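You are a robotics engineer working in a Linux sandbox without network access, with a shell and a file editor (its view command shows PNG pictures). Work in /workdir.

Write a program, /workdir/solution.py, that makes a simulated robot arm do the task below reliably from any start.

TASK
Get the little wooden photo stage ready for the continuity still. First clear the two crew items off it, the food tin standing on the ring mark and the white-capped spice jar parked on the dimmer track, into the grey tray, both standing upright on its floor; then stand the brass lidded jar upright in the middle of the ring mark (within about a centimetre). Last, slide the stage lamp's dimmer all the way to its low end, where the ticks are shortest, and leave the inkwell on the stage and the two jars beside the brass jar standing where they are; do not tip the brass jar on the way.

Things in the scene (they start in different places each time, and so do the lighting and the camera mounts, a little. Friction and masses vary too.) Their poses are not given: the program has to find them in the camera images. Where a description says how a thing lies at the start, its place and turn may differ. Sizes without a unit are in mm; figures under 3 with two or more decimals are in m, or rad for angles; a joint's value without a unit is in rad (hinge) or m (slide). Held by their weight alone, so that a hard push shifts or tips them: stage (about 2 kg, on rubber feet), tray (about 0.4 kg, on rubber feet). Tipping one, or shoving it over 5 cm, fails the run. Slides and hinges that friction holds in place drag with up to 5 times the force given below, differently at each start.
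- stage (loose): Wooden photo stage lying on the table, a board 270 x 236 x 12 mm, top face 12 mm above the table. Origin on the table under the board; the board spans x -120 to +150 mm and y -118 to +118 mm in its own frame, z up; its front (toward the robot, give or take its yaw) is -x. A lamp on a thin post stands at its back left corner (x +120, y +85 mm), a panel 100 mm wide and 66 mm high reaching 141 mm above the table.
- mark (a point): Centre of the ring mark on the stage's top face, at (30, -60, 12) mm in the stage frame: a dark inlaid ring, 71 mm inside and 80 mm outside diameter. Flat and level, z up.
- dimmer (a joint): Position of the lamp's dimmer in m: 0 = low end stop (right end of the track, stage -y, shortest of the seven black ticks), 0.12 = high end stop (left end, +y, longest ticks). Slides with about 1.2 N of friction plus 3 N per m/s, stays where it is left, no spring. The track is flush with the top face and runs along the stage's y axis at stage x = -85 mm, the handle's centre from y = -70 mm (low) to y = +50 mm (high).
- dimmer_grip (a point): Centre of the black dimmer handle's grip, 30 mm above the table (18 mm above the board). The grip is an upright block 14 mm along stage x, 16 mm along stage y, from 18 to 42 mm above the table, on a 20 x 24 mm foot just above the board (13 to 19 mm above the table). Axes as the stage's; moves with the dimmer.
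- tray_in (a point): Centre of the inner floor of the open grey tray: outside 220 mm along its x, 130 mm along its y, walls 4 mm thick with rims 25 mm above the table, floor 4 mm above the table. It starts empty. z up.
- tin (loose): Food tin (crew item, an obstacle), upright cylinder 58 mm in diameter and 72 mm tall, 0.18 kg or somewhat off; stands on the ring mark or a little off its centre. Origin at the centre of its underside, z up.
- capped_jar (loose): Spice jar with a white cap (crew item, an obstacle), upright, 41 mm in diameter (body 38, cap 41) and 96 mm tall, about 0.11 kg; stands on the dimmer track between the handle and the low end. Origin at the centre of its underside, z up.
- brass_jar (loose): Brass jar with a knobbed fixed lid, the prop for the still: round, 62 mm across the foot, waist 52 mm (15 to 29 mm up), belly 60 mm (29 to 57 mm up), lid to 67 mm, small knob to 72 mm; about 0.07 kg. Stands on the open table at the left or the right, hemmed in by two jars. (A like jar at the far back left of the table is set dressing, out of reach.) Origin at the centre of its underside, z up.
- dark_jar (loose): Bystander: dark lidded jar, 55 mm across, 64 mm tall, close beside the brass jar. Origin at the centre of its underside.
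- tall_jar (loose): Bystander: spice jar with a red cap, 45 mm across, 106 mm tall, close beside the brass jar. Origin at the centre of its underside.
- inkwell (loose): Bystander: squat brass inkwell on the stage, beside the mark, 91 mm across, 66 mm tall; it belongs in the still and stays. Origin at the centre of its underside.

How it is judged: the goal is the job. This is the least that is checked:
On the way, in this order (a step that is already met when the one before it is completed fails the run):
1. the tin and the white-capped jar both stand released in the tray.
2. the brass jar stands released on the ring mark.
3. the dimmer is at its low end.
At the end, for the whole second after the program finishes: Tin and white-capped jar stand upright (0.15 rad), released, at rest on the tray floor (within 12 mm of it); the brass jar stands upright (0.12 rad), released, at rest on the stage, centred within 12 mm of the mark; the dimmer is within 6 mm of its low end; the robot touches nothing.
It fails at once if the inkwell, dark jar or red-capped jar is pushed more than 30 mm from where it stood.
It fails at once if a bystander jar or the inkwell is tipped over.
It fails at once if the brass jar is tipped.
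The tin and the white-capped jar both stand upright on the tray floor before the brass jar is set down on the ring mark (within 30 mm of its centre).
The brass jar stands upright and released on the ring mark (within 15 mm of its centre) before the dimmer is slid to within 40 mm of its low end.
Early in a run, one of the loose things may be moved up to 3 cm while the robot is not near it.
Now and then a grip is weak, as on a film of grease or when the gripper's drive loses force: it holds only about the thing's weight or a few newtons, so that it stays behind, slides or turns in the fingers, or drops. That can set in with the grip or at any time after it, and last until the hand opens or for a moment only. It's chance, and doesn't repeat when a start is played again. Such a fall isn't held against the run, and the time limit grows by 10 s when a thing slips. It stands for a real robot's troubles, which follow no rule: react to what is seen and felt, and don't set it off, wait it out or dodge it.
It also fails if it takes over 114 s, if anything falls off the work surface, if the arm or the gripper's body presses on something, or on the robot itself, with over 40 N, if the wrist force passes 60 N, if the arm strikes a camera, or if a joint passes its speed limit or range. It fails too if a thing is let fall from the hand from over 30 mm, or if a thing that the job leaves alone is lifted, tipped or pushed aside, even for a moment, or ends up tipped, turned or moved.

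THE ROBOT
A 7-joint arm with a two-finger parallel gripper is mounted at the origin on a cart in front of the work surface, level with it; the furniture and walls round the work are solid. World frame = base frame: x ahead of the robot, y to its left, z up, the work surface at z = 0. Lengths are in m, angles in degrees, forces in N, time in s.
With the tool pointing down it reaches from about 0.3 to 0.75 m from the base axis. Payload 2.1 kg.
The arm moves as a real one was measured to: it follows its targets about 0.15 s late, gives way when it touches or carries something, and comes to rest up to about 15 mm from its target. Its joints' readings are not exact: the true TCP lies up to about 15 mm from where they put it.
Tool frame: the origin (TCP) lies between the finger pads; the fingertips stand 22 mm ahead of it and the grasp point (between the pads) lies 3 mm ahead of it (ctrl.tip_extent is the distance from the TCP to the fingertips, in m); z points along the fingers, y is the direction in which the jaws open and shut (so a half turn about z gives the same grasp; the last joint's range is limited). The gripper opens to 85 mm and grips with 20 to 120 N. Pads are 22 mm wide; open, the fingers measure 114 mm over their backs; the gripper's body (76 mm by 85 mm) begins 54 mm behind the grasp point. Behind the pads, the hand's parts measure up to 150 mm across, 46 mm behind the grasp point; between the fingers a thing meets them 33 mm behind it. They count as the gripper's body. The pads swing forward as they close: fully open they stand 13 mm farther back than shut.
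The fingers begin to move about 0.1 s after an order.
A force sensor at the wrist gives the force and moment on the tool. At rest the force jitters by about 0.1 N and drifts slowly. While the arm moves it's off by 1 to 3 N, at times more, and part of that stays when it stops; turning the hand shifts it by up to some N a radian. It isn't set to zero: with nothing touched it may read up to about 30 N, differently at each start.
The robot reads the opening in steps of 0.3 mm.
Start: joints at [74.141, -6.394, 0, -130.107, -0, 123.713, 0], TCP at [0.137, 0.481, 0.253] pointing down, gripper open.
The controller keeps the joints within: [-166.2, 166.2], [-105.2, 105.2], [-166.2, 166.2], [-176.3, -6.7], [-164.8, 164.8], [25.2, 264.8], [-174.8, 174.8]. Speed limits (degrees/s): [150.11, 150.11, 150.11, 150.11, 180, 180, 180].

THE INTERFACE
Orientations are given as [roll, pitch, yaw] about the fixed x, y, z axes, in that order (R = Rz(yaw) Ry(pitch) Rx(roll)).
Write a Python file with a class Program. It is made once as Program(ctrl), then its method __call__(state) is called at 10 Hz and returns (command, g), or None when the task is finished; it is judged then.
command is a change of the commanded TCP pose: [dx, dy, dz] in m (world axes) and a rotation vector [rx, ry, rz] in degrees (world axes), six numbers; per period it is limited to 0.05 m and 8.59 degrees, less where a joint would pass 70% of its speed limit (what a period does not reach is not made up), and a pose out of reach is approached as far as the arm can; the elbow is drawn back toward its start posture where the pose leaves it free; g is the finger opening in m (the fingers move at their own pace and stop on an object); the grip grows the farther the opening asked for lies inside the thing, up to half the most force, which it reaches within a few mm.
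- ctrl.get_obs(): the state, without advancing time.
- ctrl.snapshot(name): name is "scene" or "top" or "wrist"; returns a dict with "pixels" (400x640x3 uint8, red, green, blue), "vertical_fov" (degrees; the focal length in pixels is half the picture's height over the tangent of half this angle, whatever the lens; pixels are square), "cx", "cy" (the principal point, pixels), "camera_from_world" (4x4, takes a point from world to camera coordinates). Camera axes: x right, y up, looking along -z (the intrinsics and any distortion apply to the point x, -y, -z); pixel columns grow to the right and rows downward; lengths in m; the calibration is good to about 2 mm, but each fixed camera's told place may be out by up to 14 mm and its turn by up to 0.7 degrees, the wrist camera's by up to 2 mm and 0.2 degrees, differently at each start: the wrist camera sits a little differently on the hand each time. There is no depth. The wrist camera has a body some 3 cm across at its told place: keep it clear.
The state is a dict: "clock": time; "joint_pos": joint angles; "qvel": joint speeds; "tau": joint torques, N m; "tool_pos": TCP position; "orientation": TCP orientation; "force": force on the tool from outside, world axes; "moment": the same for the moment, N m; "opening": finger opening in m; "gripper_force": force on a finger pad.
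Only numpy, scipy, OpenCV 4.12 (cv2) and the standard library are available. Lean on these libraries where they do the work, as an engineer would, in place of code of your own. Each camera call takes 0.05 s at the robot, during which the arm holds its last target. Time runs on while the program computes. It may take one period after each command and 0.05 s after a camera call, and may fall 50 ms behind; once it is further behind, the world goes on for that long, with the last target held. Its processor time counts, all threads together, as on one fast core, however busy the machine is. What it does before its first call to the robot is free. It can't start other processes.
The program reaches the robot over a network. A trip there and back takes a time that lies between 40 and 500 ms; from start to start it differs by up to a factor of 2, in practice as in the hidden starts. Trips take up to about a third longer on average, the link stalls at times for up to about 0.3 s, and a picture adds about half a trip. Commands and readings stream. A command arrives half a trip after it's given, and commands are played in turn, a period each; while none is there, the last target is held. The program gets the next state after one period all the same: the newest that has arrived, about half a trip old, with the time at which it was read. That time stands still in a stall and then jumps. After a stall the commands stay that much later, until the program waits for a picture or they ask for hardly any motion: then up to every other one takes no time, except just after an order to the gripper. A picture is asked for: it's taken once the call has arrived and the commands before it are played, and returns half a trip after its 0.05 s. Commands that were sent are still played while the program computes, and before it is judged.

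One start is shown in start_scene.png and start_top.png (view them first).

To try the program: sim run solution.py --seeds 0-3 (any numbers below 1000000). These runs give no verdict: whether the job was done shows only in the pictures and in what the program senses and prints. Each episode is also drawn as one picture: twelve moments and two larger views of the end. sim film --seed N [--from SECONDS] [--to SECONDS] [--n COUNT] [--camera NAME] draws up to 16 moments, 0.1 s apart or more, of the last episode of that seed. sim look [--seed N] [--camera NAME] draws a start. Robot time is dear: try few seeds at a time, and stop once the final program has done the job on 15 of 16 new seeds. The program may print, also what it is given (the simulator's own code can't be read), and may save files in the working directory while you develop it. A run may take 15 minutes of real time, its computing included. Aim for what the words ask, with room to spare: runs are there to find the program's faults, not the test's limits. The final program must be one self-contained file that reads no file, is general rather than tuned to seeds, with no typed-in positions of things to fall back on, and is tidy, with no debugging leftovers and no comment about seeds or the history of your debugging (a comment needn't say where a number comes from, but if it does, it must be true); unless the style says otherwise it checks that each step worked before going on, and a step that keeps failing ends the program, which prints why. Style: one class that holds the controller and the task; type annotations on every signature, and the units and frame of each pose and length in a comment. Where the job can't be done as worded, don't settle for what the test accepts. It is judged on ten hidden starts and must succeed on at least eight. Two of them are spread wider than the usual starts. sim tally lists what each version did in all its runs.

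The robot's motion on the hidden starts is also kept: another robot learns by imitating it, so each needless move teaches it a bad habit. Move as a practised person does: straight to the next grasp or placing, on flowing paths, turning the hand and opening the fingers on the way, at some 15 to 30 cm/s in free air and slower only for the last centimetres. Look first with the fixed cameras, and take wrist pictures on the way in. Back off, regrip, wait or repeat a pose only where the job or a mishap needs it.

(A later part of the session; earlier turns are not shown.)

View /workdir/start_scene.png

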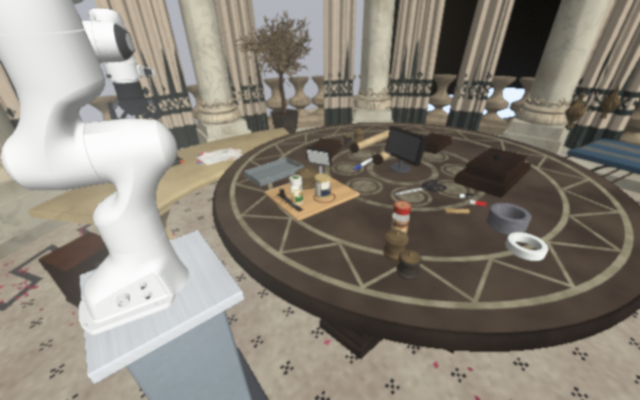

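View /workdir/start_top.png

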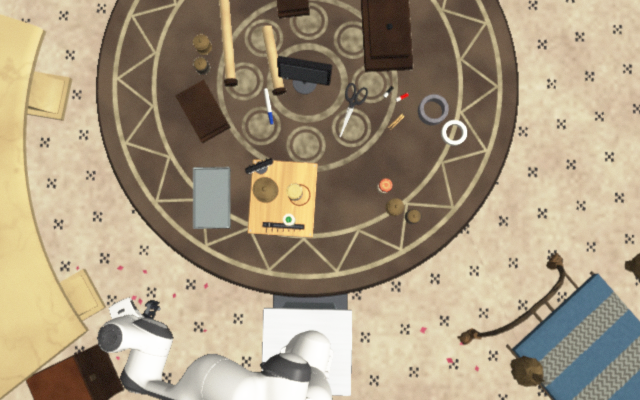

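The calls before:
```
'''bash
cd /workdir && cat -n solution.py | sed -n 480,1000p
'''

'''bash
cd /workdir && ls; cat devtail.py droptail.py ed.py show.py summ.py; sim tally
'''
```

```text
   480	        """From the hand as last read to its target (m, world x and y)."""
   481	        return (self.target - self.measured())[:2]
   482	
   483	    def step(self, target: Array, trim: bool = False) -> Motion:
   484	        """Command a hand pose for a period. With `trim`, make up for a lasting level error."""
   485	        then_target, then_trim = self.trail[0]
   486	        if trim and np.linalg.norm(then_target[:2] - self.target[:2]) < 0.003:
   487	            error = self.level_error() - (self.trim - then_trim)[:2]
   488	            if np.linalg.norm(error) > 0.0015:
   489	                self.trim = np.clip(self.trim + [*(0.5 * error), 0, 0], -0.02, 0.02)
   490	        self.target = np.array(target)
   491	        self.trail.append((self.target, self.trim))
   492	        change = self.target + self.trim - self.sent
   493	        self.sent = self.sent + change
   494	        yield [*change[:3], 0.0, 0.0, np.degrees(change[3])], self.opening
   495	
   496	    def hold(self, done: Callable[[], bool], limit: float, trim: bool = False) -> Motion:
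   497	        """Stay until `done`, for at most `limit` (s). Returns whether it came true."""
   498	        for _ in range(round(limit / PERIOD)):
   499	            if done():
   500	                return True
   501	            yield from self.step(self.target, trim)
   502	        return done()
   503	
   504	    def follow(self, corners: list[Array], speed: float, end_speed: float, trim: bool = False,
   505	               opening: Optional[float] = None, stop: Callable[[], bool] = bool) -> Motion:
   506	        """Move through hand poses (speeds in m/s). Returns False if the move was cut short.
   507	
   508	        The fingers take up `opening` (m) on the way: a narrower one only once clear of the start.
   509	        `trim` is for descents, and sets in once the joints' friction pulls the way it will end.
   510	        """
   511	        start, at_rest = self.target, self.force(5)
   512	        poses = time_path([start, *corners], speed, end_speed)
   513	        for left, pose in zip(range(len(poses), 0, -1), poses):
   514	            if opening is not None and (opening > self.opening or left == 1
   515	                                        or np.linalg.norm(pose[:2] - start[:2]) > 0.03):
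   516	                self.opening = opening
   517	            yield from self.step(pose, trim and self.measured()[2] < start[2] - 0.02)
   518	            if np.linalg.norm(self.force(3) - at_rest) > CRASH_FORCE:
   519	                yield from self.step(self.measured())
   520	                return False
   521	            if self.lost() or stop():
   522	                return False
   523	        return True
   524	
   525	    def travel(self, goal: Array, opening: Optional[float] = None) -> Motion:
   526	        """Move through free air to the hand pose `goal`, or as near above it as is safe."""
   527	        if np.linalg.norm(goal - self.target) < 0.001:
   528	            return True
   529	        path = self.route(goal, TRAVEL_MARGIN, (0.0, -0.03, 0.03, -0.06, 0.06, -0.10, 0.10))
   530	        return (yield from self.follow(path, CRUISE_SPEED, 0.10, opening=opening))
   531	
   532	    def lost(self) -> bool:
   533	        """Whether the fingers have shut past the thing they should be holding."""
   534	        return self.held is not None and self.state["opening"] < self.held_width - 0.005
   535	
   536	    # ----------------------------------------------------------------------------------- planning
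   537	
   538	    def hand_boxes(self) -> Array:
   539	        """Boxes round hand and load: x, y, half x, half y, underside z (m, hand pose's frame)."""
   540	        gap = (self.held_width if self.held else self.opening) / 2
   541	        camera = self.tool_from_camera[:3, 3] * [1, -1, -1]
   542	        boxes = [[0, gap + 0.007, 0.012, 0.008, -TIP], [0, -gap - 0.007, 0.012, 0.008, -TIP],
   543	                 [0, 0, 0.020, max(0.05, gap + 0.025), 0.012], [0, 0, 0.020, 0.075, 0.035],
   544	                 [0, 0, 0.040, 0.044, 0.048], [camera[0], 0, 0.030, 0.060, camera[2] - 0.025]]
   545	        if self.held:
   546	            radius = SIZE[self.held][0]
   547	            boxes.append([*self.held_at[:2], 0.9 * radius, 0.9 * radius, self.held_at[2]])
   548	        return np.array(boxes)
   549	
   550	    def obstacles(self, leave_out: Optional[str]) -> Array:
   551	        """Upright cylinders round what stands about: x, y, top z, radius (m, world)."""
   552	        stage = self.poses["stage"]
   553	        rows = [[*self.poses[name][:2], self.poses[name][2] + height, radius]
   554	                for name, (radius, height) in SIZE.items() if name not in (leave_out, self.held)]
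   555	        rows += [[*point, LAMP_RADIUS] for point in to_world(stage, LAMP_POINTS)]
   556	        handle = np.array([TRACK_X, DIMMER_LOW_Y + self.dimmer, HANDLE_TOP])
   557	        rows.append([*to_world(stage, handle), 0.012])
   558	        return np.array(rows)
   559	
   560	    def gaps(self, poses: Array, leave_out: Optional[str] = None) -> tuple[Array, Array]:
   561	        """Level gaps (m; hand pose, hand box, obstacle) and the TCP z (m) that clears each pair."""
   562	        boxes, obstacles = self.hand_boxes()[:, None], self.obstacles(leave_out)
   563	        spots = np.array([to_local(pose, obstacles[:, :3])[:, :2] for pose in poses])
   564	        outside = np.abs(spots[:, None] - boxes[..., :2]) - boxes[..., 2:4]
   565	        level = np.linalg.norm(np.maximum(outside, 0), axis=-1) - obstacles[:, 3]
   566	        return level, obstacles[:, 2] - boxes[..., 4]
   567	
   568	    def route(self, goal: Array, margin: float, bows: Sequence[float] = (0.0,)) -> list[Array]:
   569	        """Hand poses to `goal`, or to a spot above it, that leave `margin` (m) round obstacles.
   570	
   571	        The path is lifted only over obstacles, and bent sideways by whichever of `bows` (m) gives
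   572	        the shortest and lowest one.
   573	        """
   574	        s = np.linspace(0, 1, 25)
   575	        way = goal - self.target
   576	        sideways = np.array([-way[1], way[0], 0, 0]) / max(np.linalg.norm(way[:2]), 0.3)
   577	        over_rim = self.poses["stage"][2] + TRAY_RIM - self.hand_boxes()[:, 4].min()
   578	        options = []
   579	        for bow in bows:
   580	            line = self.target + np.outer(s, way) + np.outer(np.sin(np.pi * s), bow * sideways)
   581	            level, heights = self.gaps(line)
   582	            z = np.where(level < margin, np.maximum(heights, over_rim), over_rim).max(axis=(1, 2))
   583	            z += margin
   584	            z[[0, -1]] = np.maximum(z[[0, -1]], line[[0, -1], 2])
   585	            hull = upper_hull(s, z)
   586	            line[:, 2] = np.interp(s, s[hull], z[hull])
   587	            length = np.linalg.norm(np.diff([self.target, *line], axis=0)[:, :3], axis=1).sum()
   588	            reach = np.linalg.norm(line[1:-1, :2], axis=1)
   589	            strain = max(0.32 - reach.min(), reach.max() - EASY_REACH, 0.0)
   590	            options.append((length + z.max() + 3 * strain, line))
   591	        return list(min(options, key=lambda option: option[0])[1])
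   592	
   593	    def best_hand_pose(self, point: Array, leave_out: Optional[str] = None) -> Array:
   594	        """Hand pose with the TCP at `point` (m, world) that has room to spare for little turning."""
   595	        ahead = np.arctan2(point[1], point[0])
   596	        yaws = np.append(ahead + np.radians(np.arange(-110, 111, 5)), self.target[3])
   597	        poses = np.column_stack([np.tile(point, (len(yaws), 1)), yaws])
   598	        level, heights = self.gaps(poses, leave_out)
   599	        room = np.maximum(level, point[2] - heights).min(axis=1)
   600	        crowding = np.sum(np.maximum(0.035 - room, 0) ** 2, axis=1)
   601	        # Turning is nearly free on a long way, but once above the thing it spoils the measurement.
   602	        turn_cost = 0.5 if np.linalg.norm(point[:2] - self.target[:2]) > 0.08 else 2.5
   603	        costs = (6000 * crowding + turn_cost * np.abs(yaws - self.target[3])
   604	                 + 0.4 * (yaws - ahead) ** 2)
   605	        return poses[np.argmin(costs)]
   606	
   607	    def surface_under(self, point: Array) -> tuple[str, float]:
   608	        """What a thing at `point` (m, world) stands on, and the z of that surface (m, world)."""
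   609	        for name, box, top in (("stage", STAGE_BOARD, STAGE_TOP), ("tray", TRAY_OUTSIDE, TRAY_FLOOR)):
   610	            x, y, _ = to_local(self.poses[name], point[:3])
   611	            if box[0] < x < box[1] and box[2] < y < box[3]:
   612	                return name, self.poses[name][2] + top
   613	        return "table", self.poses["stage"][2]
   614	
   615	    def destination(self, name: str, support: str) -> Array:
   616	        """Where the underside of a thing should come to stand (m, world)."""
   617	        if support == "stage":
   618	            return to_world(self.poses["stage"], MARK)
   619	        tray = self.poses["tray"]
   620	        slots = to_world(tray, np.array([[-TRAY_SLOT_X, 0, TRAY_FLOOR], [TRAY_SLOT_X, 0, TRAY_FLOOR]]))
   621	        too_far = np.clip(np.linalg.norm(slots[:, :2], axis=1).max() - EASY_REACH, 0.0, 0.02)
   622	        slots[:, :2] -= too_far * tray[:2] / np.linalg.norm(tray[:2])
   623	        other = self.poses["tin" if name == "capped_jar" else "capped_jar"]
   624	        merit = np.linalg.norm(slots[:, :2] - other[:2], axis=1)
   625	        if self.surface_under(other)[0] != "tray":
   626	            # From the slot nearer the robot the wrist camera sees the tray's end.
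   627	            merit -= 1.5 * np.linalg.norm(slots[:, :2], axis=1)
   628	        return slots[np.argmax(merit)]
   629	
   630	    # ------------------------------------------------------------------------------------ looking
   631	
   632	    def wrist_view(self) -> View:
   633	        """A wrist picture with the fingers and what they hold masked."""
   634	        shot = self.ctrl.snapshot("wrist")
   635	        self.state = self.ctrl.get_obs()
   636	        view = make_view(shot)
   637	        tool = np.linalg.inv(self.tool_from_camera @ shot["camera_from_world"])
   638	        view["focus"] = np.array([*tool[:3, 3], np.arctan2(tool[1, 0], tool[0, 0])])
   639	        if self.held:
   640	            radius, height = SIZE[self.held]
   641	            body = np.vstack([circle(radius + 0.003, z)[:, :3] for z in (-0.004, height)])
   642	            hide(view, to_world(view["focus"], body + self.held_at))
   643	        gap = self.state["opening"] / 2
   644	        tip = TIP - 0.013 * (2 * gap / MAX_OPENING) ** 2.5
   645	        # Convex parts of one half of the gripper, as corners (half x, y, z) in the tool frame (m).
   646	        parts = ([(0.011, gap - 0.001, tip + 0.001), (0.011, gap + 0.009, tip + 0.001),
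   647	                  (0.012, gap - 0.001, tip - 0.040), (0.012, gap + 0.014, tip - 0.040)],
   648	                 [(0.016, gap, tip - 0.043), (0.016, gap + 0.027, tip - 0.043),
   649	                  (0.020, 0.010, -0.068), (0.020, 0.062, -0.068)],
   650	                 [(0.022, 0.0, -0.061), (0.022, 0.025, -0.061), (0.0, 0.0, -0.080)])
   651	        for part in parts:
   652	            for side in (-1, 1):
   653	                corners = np.array([[x * k, y * side, z] for x, y, z in part for k in (-1, 1)])
   654	                hide(view, corners @ tool[:3, :3].T + tool[:3, 3])
   655	        return view
   656	
   657	    def locate(self, view: View, name: str, radius: float, z_slack: float,
   658	               in_sight: float = 0.0) -> bool:
   659	        """Update a thing's pose if it is within `radius` (m) and about `z_slack` (m) in height.
   660	
   661	        At least the share `in_sight` of its outline must be in the picture and not masked.
   662	        """
   663	        outline = OUTLINES[name]
   664	        if name == "brass_jar" and self.surface_under(self.poses[name])[0] == "stage":
   665	            close = view["eye"][2] - self.poses[name][2] < 0.215
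   666	            outline = OUTLINES["brass_jar close" if close else "brass_jar on wood"]
   667	        turns = [0.0, 0.0, 0.0] if name in SIZE else [0.1, 0.02, 0.02]
   668	        guess, score = search(view, outline, self.poses[name], radius)
   669	        points = to_world(guess, shown_part(view, outline, guess)[None, :, :3])
   670	        if score < 0.3 or sample(view, "free", points).mean() < in_sight:
   671	            return False
   672	        pose, agreeing = refine(view, outline, guess, np.array([0.02, 0.02, z_slack, *turns]))
   673	        found = agreeing > 0.35 and score + agreeing > 1.0
   674	        if found:
   675	            self.poses[name] = pose
   676	        return found
   677	
   678	    def locate_support(self, view: View, support: str, radius: float = 0.075) -> bool:
   679	        """Update the stage's or the tray's pose, and shift what stands on it along with it."""
   680	        riders = [name for name in SIZE if self.surface_under(self.poses[name])[0] == support]
   681	        before = self.poses[support]
   682	        # Once loaded, the tray has been measured, and its ends may now be out of sight.
   683	        radii = (0.007, radius) if riders and support == "tray" else (radius,)
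   684	        if not any(self.locate(view, support, within, 0.008) for within in radii):
   685	            return False
   686	        after = self.poses[support]
   687	        for name in riders:
   688	            self.poses[name][:3] = to_world(after, to_local(before, self.poses[name][:3]))
   689	        if not self.aligned:
   690	            self.aligned = True
   691	            for name in set(self.poses) - {support, *riders}:
   692	                self.poses[name][:3] += (after - before)[:3]
   693	        return True
   694	
   695	    def locate_neighbours(self, view: View, point: Array, leave_out: str) -> None:
   696	        """Update the poses of the round things in plain sight near `point` (m, world)."""
   697	        for name in SIZE:
   698	            if name != leave_out and np.linalg.norm(self.poses[name][:2] - point[:2]) < 0.17:
   699	                self.locate(view, name, 0.036, 0.0, 0.7)
   700	
   701	    def locate_for_grasp(self, view: View, name: str) -> bool:
   702	        """Update the pose of the thing to be picked and of what stands round it."""
   703	        support = self.surface_under(self.poses[name])[0]
   704	        on_support = support != "table" and self.locate_support(view, support)
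   705	        before = {key: pose.copy() for key, pose in self.poses.items()}
   706	        if not self.locate(view, name, 0.06, 0.001 if on_support else 0.005, 0.45):
   707	            return False
   708	        if name == "brass_jar" and support == "table":
   709	            # A neighbour that is out of sight is taken to be off by as much as one that is seen.
   710	            shift, unseen = self.poses[name] - before[name], []
   711	            for other in ("dark_jar", "tall_jar"):
   712	                self.poses[other] = before[other] + shift
   713	                if self.locate(view, other, 0.04, 0.0, 0.4):
   714	                    shift = self.poses[other] - before[other]
   715	                else:
   716	                    unseen.append(other)
   717	            self.poses.update({other: before[other] + shift for other in unseen})
   718	        else:
   719	            self.locate_neighbours(view, self.poses[name], name)
   720	        return True
   721	
   722	    def stands_in_place(self, view: View, name: str, support: str) -> bool:
   723	        """Whether the thing just let go is seen upright where it belongs."""
   724	        if support == "stage":
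   725	            self.locate_support(view, support, 0.012)
   726	        self.poses[name][2] = self.surface_under(self.poses[name])[1]
   727	        if not self.locate(view, name, 0.025, 0.003):
   728	            return False
   729	        x, y, _ = to_local(self.poses[support], self.poses[name][:3])
   730	        if support == "stage":
   731	            return bool(np.hypot(x - MARK[0], y - MARK[1]) < 0.008)
   732	        room = SIZE[name][0] + 0.006
   733	        return abs(x) < TRAY_OUTSIDE[1] - room and abs(y) < TRAY_OUTSIDE[3] - room
   734	
   735	    # --------------------------------------------------------------------------------------- work
   736	
   737	    def transfer(self, name: str, support: str) -> Motion:
   738	        """Move a thing to its place on the tray or the stage, starting over after a mishap."""
   739	        self.picked_from = self.poses[name].copy()
   740	        for _ in range(ATTEMPTS):
   741	            if self.held or (yield from self.pick(name)):
   742	                if (yield from self.place(name, support)):
   743	                    return
   744	            mishap = "slipped from the hand" if self.lost() else "is not in its place yet"
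   745	            print(f"At {self.state['clock']:.1f} s the {name} {mishap}.")
   746	            if self.lost():
   747	                self.held = None
   748	                self.set_on_surface(name, self.measured())
   749	        raise RuntimeError(f"the {name} could not be stood on the {support}")
   750	
   751	    def set_on_surface(self, name: str, point: Array) -> None:
   752	        """Take a thing to stand on whatever is under `point` (m, world)."""
   753	        self.poses[name] = np.array([*point[:2], self.surface_under(point)[1], 0.0])
   754	
   755	    def find_again(self, name: str) -> Motion:
   756	        """Look from higher up for a thing that is not where it was thought to be."""
   757	        here, origin = self.poses[name][:2], self.picked_from[:2]
   758	        steps = 1 + int(np.linalg.norm(origin - here) / 0.15)
   759	        for spot in np.linspace(here, origin, steps):
   760	            spot = spot * min(1.0, 0.68 / np.linalg.norm(spot))
   761	            yield from self.travel(self.best_hand_pose(np.array([*spot, 0.25])))
   762	            view = self.wrist_view()
   763	            self.set_on_surface(name, spot)
   764	            taken = [self.poses[other] for other in SIZE if other != name]
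   765	            finds = [search(view, OUTLINES[key], self.poses[name], 0.2, taken)
   766	                     for key in (name, f"{name} on wood") if key in OUTLINES]
   767	            for guess, _ in sorted(finds, key=lambda find: -find[1]):
   768	                self.set_on_surface(name, guess)
   769	                if self.locate(view, name, 0.015, 0.002, 0.6):
   770	                    return
   771	        raise RuntimeError(f"the {name} is nowhere to be seen standing")
   772	
   773	    def pick(self, name: str) -> Motion:
   774	        """Go to a thing, looking at it on the way in, and grip it. Returns whether it is held."""
   775	        radius, height = SIZE[name]
   776	        grip = np.array([0.0, 0.0, GRIP_HEIGHT[name]])
   777	        look = self.best_hand_pose(self.poses[name][:3] + grip, name)
   778	        look[2] = self.poses[name][2] + height + TIP + 0.05
   779	        if not (yield from self.travel(look, wide_for(name))):
   780	            return False
   781	        if not self.locate_for_grasp(self.wrist_view(), name):
   782	            yield from self.find_again(name)
   783	            return False
   784	        grasp = self.best_hand_pose(self.poses[name][:3] + grip, name)
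   785	        above = grasp + [0, 0, height - grip[2] + TIP + 0.012, 0]
   786	        path = [*self.route(above, APPROACH_MARGIN), grasp]
   787	        if not (yield from self.follow(path, APPROACH_SPEED, 0.03, trim=True)):
   788	            return False
   789	        yield from self.hold(lambda: np.linalg.norm(self.level_error()) < 0.0045, 1.5, trim=True)
   790	        self.opening = 2 * radius - SQUEEZE
   791	        yield from self.hold(lambda: self.state["gripper_force"] > 25.0, 0.9 + self.lag)
   792	        self.held_width = self.state["opening"]
   793	        if not -0.009 < self.held_width - 2 * radius < 0.004 or self.state["gripper_force"] < 15.0:
   794	            return False
   795	        self.held = name
   796	        self.held_at = to_local(self.measured(), self.poses[name][:3]) * [1, 0, 1]
   797	        return True
   798	
   799	    def hand_pose_to_place(self, spot: Array) -> Array:
   800	        """Hand pose that puts the underside of the held thing at `spot` (m, world)."""
   801	        pose = self.best_hand_pose(spot - [0, 0, self.held_at[2]])
   802	        pose[:3] += spot - to_world(pose, self.held_at)
   803	        return pose
   804	
   805	    def place(self, name: str, support: str) -> Motion:
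   806	        """Carry the held thing to its place and let go. Returns whether it is seen to stand there."""
   807	        look = self.hand_pose_to_place(self.destination(name, support)) + [0, 0, 0.055, 0]
   808	        if not (yield from self.travel(look)):
   809	            return False
   810	        view = self.wrist_view()
   811	        if not self.locate_support(view, support):
   812	            raise RuntimeError(f"the {support} is not where it was")
   813	        self.locate_neighbours(view, self.destination(name, support), name)
   814	        down = self.hand_pose_to_place(self.destination(name, support))
   815	        hanging = self.force()[2]
   816	
   817	        def touching() -> bool:
   818	            return self.force()[2] - hanging > TOUCH_FORCE and self.measured()[2] < down[2] + 0.03
   819	
   820	        path = [*self.route(down + [0, 0, 0.03, 0], APPROACH_MARGIN), down + [0, 0, 0.006, 0]]
   821	        yield from self.follow(path, APPROACH_SPEED, 0.025, trim=True, stop=touching)
   822	        if support == "stage":
   823	            yield from self.hold(lambda: np.linalg.norm(self.level_error()) < 0.0035, 1.2, trim=True)
   824	        while not touching() and not self.lost() and self.target[2] > down[2] - 0.025:
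   825	            yield from self.step(self.target - [0, 0, CREEP_SPEED * PERIOD, 0], trim=True)
   826	        if self.lost():
   827	            return False
   828	        self.poses[name] = np.array([*to_world(self.measured(), self.held_at), 0.0])
   829	        self.held = None
   830	        self.opening = wide_for(name)
   831	        yield from self.step(np.array([*self.target[:2], self.measured()[2], self.target[3]]))
   832	        yield from self.step(self.target)
   833	        return self.stands_in_place(self.wrist_view(), name, support)
   834	
   835	    def dimmer_pose(self, position: float, tip_height: float) -> Array:
   836	        """Hand pose whose shut fingers touch the handle's high side at dimmer `position` (m).
   837	
   838	        The fingertips are `tip_height` (m) above the table.
   839	        """
   840	        stage = self.poses["stage"]
   841	        y = DIMMER_LOW_Y + position + HANDLE_HALF + FINGER_THICKNESS
   842	        return np.array([*to_world(stage, np.array([TRACK_X, y, tip_height + TIP])), stage[3]])
   843	
   844	    def look_at_dimmer(self) -> Motion:
   845	        """Go above the handle and measure the dimmer's position."""
   846	        for tip_height in (0.095, 0.14):
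   847	            yield from self.travel(self.dimmer_pose(self.dimmer + 0.012, tip_height), 0.0)
   848	            view = self.wrist_view()
   849	            if self.locate_support(view, "stage", 0.04):
   850	                position = read_dimmer(view, self.poses["stage"])
   851	                if position is not None:
   852	                    self.dimmer = position
   853	                    return
   854	        raise RuntimeError("the dimmer's handle is not in sight")
   855	
   856	    def push_dimmer(self, end: float) -> Motion:
   857	        """Come down beside the handle and push it to position `end` (m) with the shut fingers.
   858	
   859	        The stage slides under little more force than the handle does, so the fingers bear down on
   860	        the handle as they push, and stop by position rather than by leaning on the end stop.
   861	        """
   862	        beside = self.dimmer + 0.013
   863	        path = [self.dimmer_pose(beside, 0.060), self.dimmer_pose(beside, 0.027),
   864	                self.dimmer_pose(max(self.dimmer - 0.004, end + 0.004), 0.027),
   865	                self.dimmer_pose(max(self.dimmer - 0.020, end + 0.004), 0.019),
   866	                self.dimmer_pose(end + 0.003, 0.019)]
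   867	        goal = self.dimmer_pose(end, 0.019)
   868	        forward = to_world(self.poses["stage"] * [0, 0, 0, 1], np.array([0.0, -1.0, 0.0]))
   869	        free, clock = self.force(), self.state["clock"]
   870	
   871	        def blocked() -> bool:
   872	            return (free - self.force(3)) @ forward > 9.0
   873	
   874	        def pushed_through() -> bool:
   875	            under_way = self.target - self.trail[0][0]
   876	            return (self.measured() + under_way - goal)[:3] @ forward > 0.001
   877	
   878	        if (yield from self.follow(path, 0.14, 0.02, stop=blocked)):
   879	            creeping = 0
   880	            while not blocked() and creeping < 18 and (creeping < 3 or not pushed_through()):
   881	                fresh, clock = self.state["clock"] > clock, self.state["clock"]
   882	                creeping += fresh
   883	                yield from self.step(self.target + [*(fresh * 0.013 * PERIOD * forward), 0])
   884	            yield from self.step(self.target)
   885	        self.dimmer = max((goal - self.measured())[:3] @ forward - 0.006, 0.0)
   886	        yield from self.follow([self.dimmer_pose(self.dimmer + 0.010, 0.035),
   887	                                self.dimmer_pose(self.dimmer + 0.012, 0.095)], APPROACH_SPEED, 0.10)
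   888	
   889	    def dim_lamp(self) -> Motion:
   890	        """Slide the dimmer to its low end, and see that it is there."""
   891	        yield from self.look_at_dimmer()
   892	        for attempt in range(3):
   893	            yield from self.push_dimmer(-0.002 * attempt)
   894	            yield from self.look_at_dimmer()
   895	            if self.dimmer < 0.003:
   896	                print(f"The dimmer is {1000 * self.dimmer:.1f} mm from its low end.")
   897	                return
   898	        raise RuntimeError("the dimmer does not reach its low end")
```

```text
data
dev.py
devtail.py
droptail.py
ed.py
m.png
m2.png
pics
probe.py
replay.py
show.py
solution.py
start_scene.png
start_top.png
summ.py
t1.py
t2.py
t3.py
t4.py
t5.py
t6.py
t7.py
t8.py
t9.py
t_top.py
tops
v0.py
v1.py
v2.py

import pickle as _pk, os as _os, time as _t
_P=Program
_LOG={'steps':[],'shots':[],'ev':[]}
_s0,_r0=search,refine
def _nm(o):
    return next((k for k,v in OUTLINES.items() if v is o),'?')
def search(view,outline,guess,radius,*a):
    r=_s0(view,outline,guess,radius,*a); _LOG['ev'].append(('search',len(_LOG['shots'])-1,_nm(outline),guess.copy(),r[0].copy(),r[1],radius)); return r
def refine(view,outline,guess,slack):
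    r=_r0(view,outline,guess,slack); _LOG['ev'].append(('refine',len(_LOG['shots'])-1,_nm(outline),guess.copy(),r[0].copy(),r[1],np.packbits(view['free']))); return r
class _C:
    def __init__(s,c,p): s.c=c; s.p=p
    def get_obs(s): return s.c.get_obs()
    def snapshot(s,n):
        d=s.c.snapshot(n); _LOG['shots'].append((n,d,s.c.get_obs(),{k:v.copy() for k,v in s.p.poses.items()},s.p.held,s.p.held_at.copy())); return d
class Program(_P):
    def __init__(s,c): super().__init__(_C(c,s))
    def __call__(s,st):
        t=_t.process_time()
        try: r=super().__call__(st)
        except Exception:
            import traceback; print(traceback.format_exc()); r=None
        g=s.script; names=[]
        while g is not None and getattr(g,'gi_frame',None): names.append(g.gi_frame.f_code.co_name); g=g.gi_yieldfrom
        _LOG['steps'].append((st,s.target.copy(),s.trim.copy(),s.opening,'/'.join(names[1:-1]),_t.process_time()-t))
        if r is None:
            n=len([f for f in _os.listdir('/workdir/data') if f.startswith('run')]); 
            while True:
                try: f=open(f'/workdir/data/run{n}.pkl','xb'); break
                except FileExistsError: n+=1
            _LOG['mount']=s.tool_from_camera
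            _pk.dump(_LOG,f); f.close(); print('log',n,'lag',round(s.lag,2))
        return r

_D=Program
class Program(_D):
    WHEN=__WHEN__
    def __init__(s,c): super().__init__(c); s._n={}; 
    def __call__(s,st):
        r=super().__call__(st)
        if r is not None and s.held in s.WHEN:
            k=s._n[s.held]=s._n.get(s.held,0)+1
            if 0<=k-s.WHEN[s.held]<2: return r[0],s.held_width+.006
        return r
class Ed:
    def __enter__(s): s.s=open('/workdir/solution.py').read(); return s
    def rep(s,a,b):
        assert s.s.count(a)==1,(s.s.count(a),a)
        s.s=s.s.replace(a,b)
    def cut(s,a,b,new):
        i=s.s.index(a); j=s.s.index(b,i) if b else len(s.s); s.s=s.s[:i]+new+s.s[j:]
    def __exit__(s,t,*a):
        if t is None: open('/workdir/solution.py','w').write(s.s)
import pickle,sys,cv2,numpy as np
import solution as S
np.set_printoptions(precision=1,suppress=True,linewidth=200)
L=pickle.load(open(f'data/run{sys.argv[1]}.pkl','rb'))
if len(sys.argv)>2:
  for st,tg,tr,g,nm,cpu in L['steps']:
    if float(sys.argv[2])<=st['clock']<=float(sys.argv[3]): print(f"{st['clock']:.2f}",tg[:3]*1000,f"{np.degrees(tg[3]):.0f}",(st['tool_pos']-tg[:3])*1000,'trim',tr[:3]*1000,'F',st['force'],f"{g*1000:.0f} {st['opening']*1000:.1f} {st['gripper_force']:.0f}",nm,f"{cpu:.2f}" if cpu>.03 else '')
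  sys.exit()
ims=[]
for i,(n,d,st,*_) in enumerate(L['shots']):
    if i==0: continue
    v=S.make_view(d); im=d['pixels'][...,::-1].copy(); m=None; sc=None
    for e in L['ev']:
        if e[1]!=i: continue
        if e[0]=='search': sc=e
        if e[0]=='refine' and n=='wrist': 
            m=np.unpackbits(e[6]).reshape(400,640)
            print(i,f"{st['clock']:.1f}",e[2],'pos',e[4][:3]*1000,f"{np.degrees(e[4][3]):.1f}",'moved',(e[4]-sc[3])[:3]*1000,f"score {sc[5]:.2f} agree {e[5]:.2f}")
        if (e[0]=='refine' or n=='top') and e[2] in S.OUTLINES:
            for u in S.project(v,S.to_world(e[4],S.shown_part(v,S.OUTLINES[e[2]],e[4])[:,:3])):
                if abs(u).max()<2000: cv2.circle(im,(int(round(u[0])),int(round(u[1]))),1,(0,255,0) if e[5]>.5 else (0,0,255),-1)
    if m is not None: cv2.drawContours(im,cv2.findContours(1-m,cv2.RETR_LIST,1)[0],-1,(255,255,0),1)
    cv2.putText(im,f"{i} t={st['clock']:.1f}",(5,20),0,.6,(0,255,255),2); ims.append(im)
ims=[im for im,s in zip(ims,L['shots'][1:]) if s[0]=='wrist']
while len(ims)%3: ims.append(ims[0]*0)
cv2.imwrite('m.png',np.vstack([np.hstack(ims[i:i+3]) for i in range(0,len(ims),3)]))
import pickle,sys,numpy as np
import solution as S
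np.set_printoptions(precision=1,suppress=True,linewidth=220)
for r in sys.argv[1:]:
    L=pickle.load(open(f'data/run{r}.pkl','rb'));print('== run',r)
    out=[];last=None;n=0
    for st,tg,tr,g,nm,cpu in L['steps']:
        nm='/'.join(nm.split('/')[1:])
        if nm!=last: out.append([nm,st['clock'],0,tg[2],0]);last=nm
        out[-1][2]+=1;out[-1][3]=max(out[-1][3],tg[2])
    print(' '.join(f"{a.replace('/follow','').replace('look_at_dimmer','look')}:{c}" +(f"(z{d*1e3:.0f})" if 'travel' in a else '') for a,b,c,d,e in out))
    w={};sc=None
    for e in L['ev']:
        if e[0]=='search': sc=e
        elif L['shots'][e[1]][0]=='wrist': w.setdefault(e[2],[]).append(f"{sc[5]:.2f}/{e[5]:.2f}/{np.linalg.norm((e[4]-sc[3])[:2])*1e3:.0f}")
    for k,v in w.items(): print('  ',k,*v)
    st=[e[4] for e in L['ev'] if e[0]=='refine' and e[2]=='stage'];b=[e for e in L['ev'] if e[0]=='refine' and e[2].endswith('close')]
    if b:
        s=[e[4] for e in L['ev'] if e[0]=='refine' and e[2]=='stage' and e[1]==b[-1][1]][0];print('   mark error',(S.to_local(s,b[-1][4][:3])-S.MARK)*1e3,'stage over push',(st[-1]-st[-2])*[1e3,1e3,1e3,57.3])
version 1, probe.py: 1 runs, on seeds 0; peak wrist force 1 N, highest fall 0 mm, largest shift of a thing to be left alone 0 mm
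version 2, dev.py: 1 runs, on seeds 1; peak wrist force 7 N, highest fall 0 mm, largest shift of a thing to be left alone 0 mm
version 3, dev.py: 2 runs, on seeds 1-2; peak wrist force 12 N, highest fall 0 mm, largest shift of a thing to be left alone 0 mm
version 4, dev.py: 3 runs, on seeds 1,3,5; peak wrist force 13 N, highest fall 0 mm, largest shift of a thing to be left alone 11 mm
version 5, dev.py: 4 runs, on seeds 8,13,20,28; peak wrist force 15 N, highest fall 0 mm, largest shift of a thing to be left alone 0 mm
version 6, dev.py: 2 runs, on seeds 24,53; peak wrist force 11 N, highest fall 101 mm, largest shift of a thing to be left alone 8 mm
version 7, dev.py: 1 runs, on seeds 36; peak wrist force 4 N, highest fall 39 mm, largest shift of a thing to be left alone 0 mm
The program as it stands hasn't run.
```

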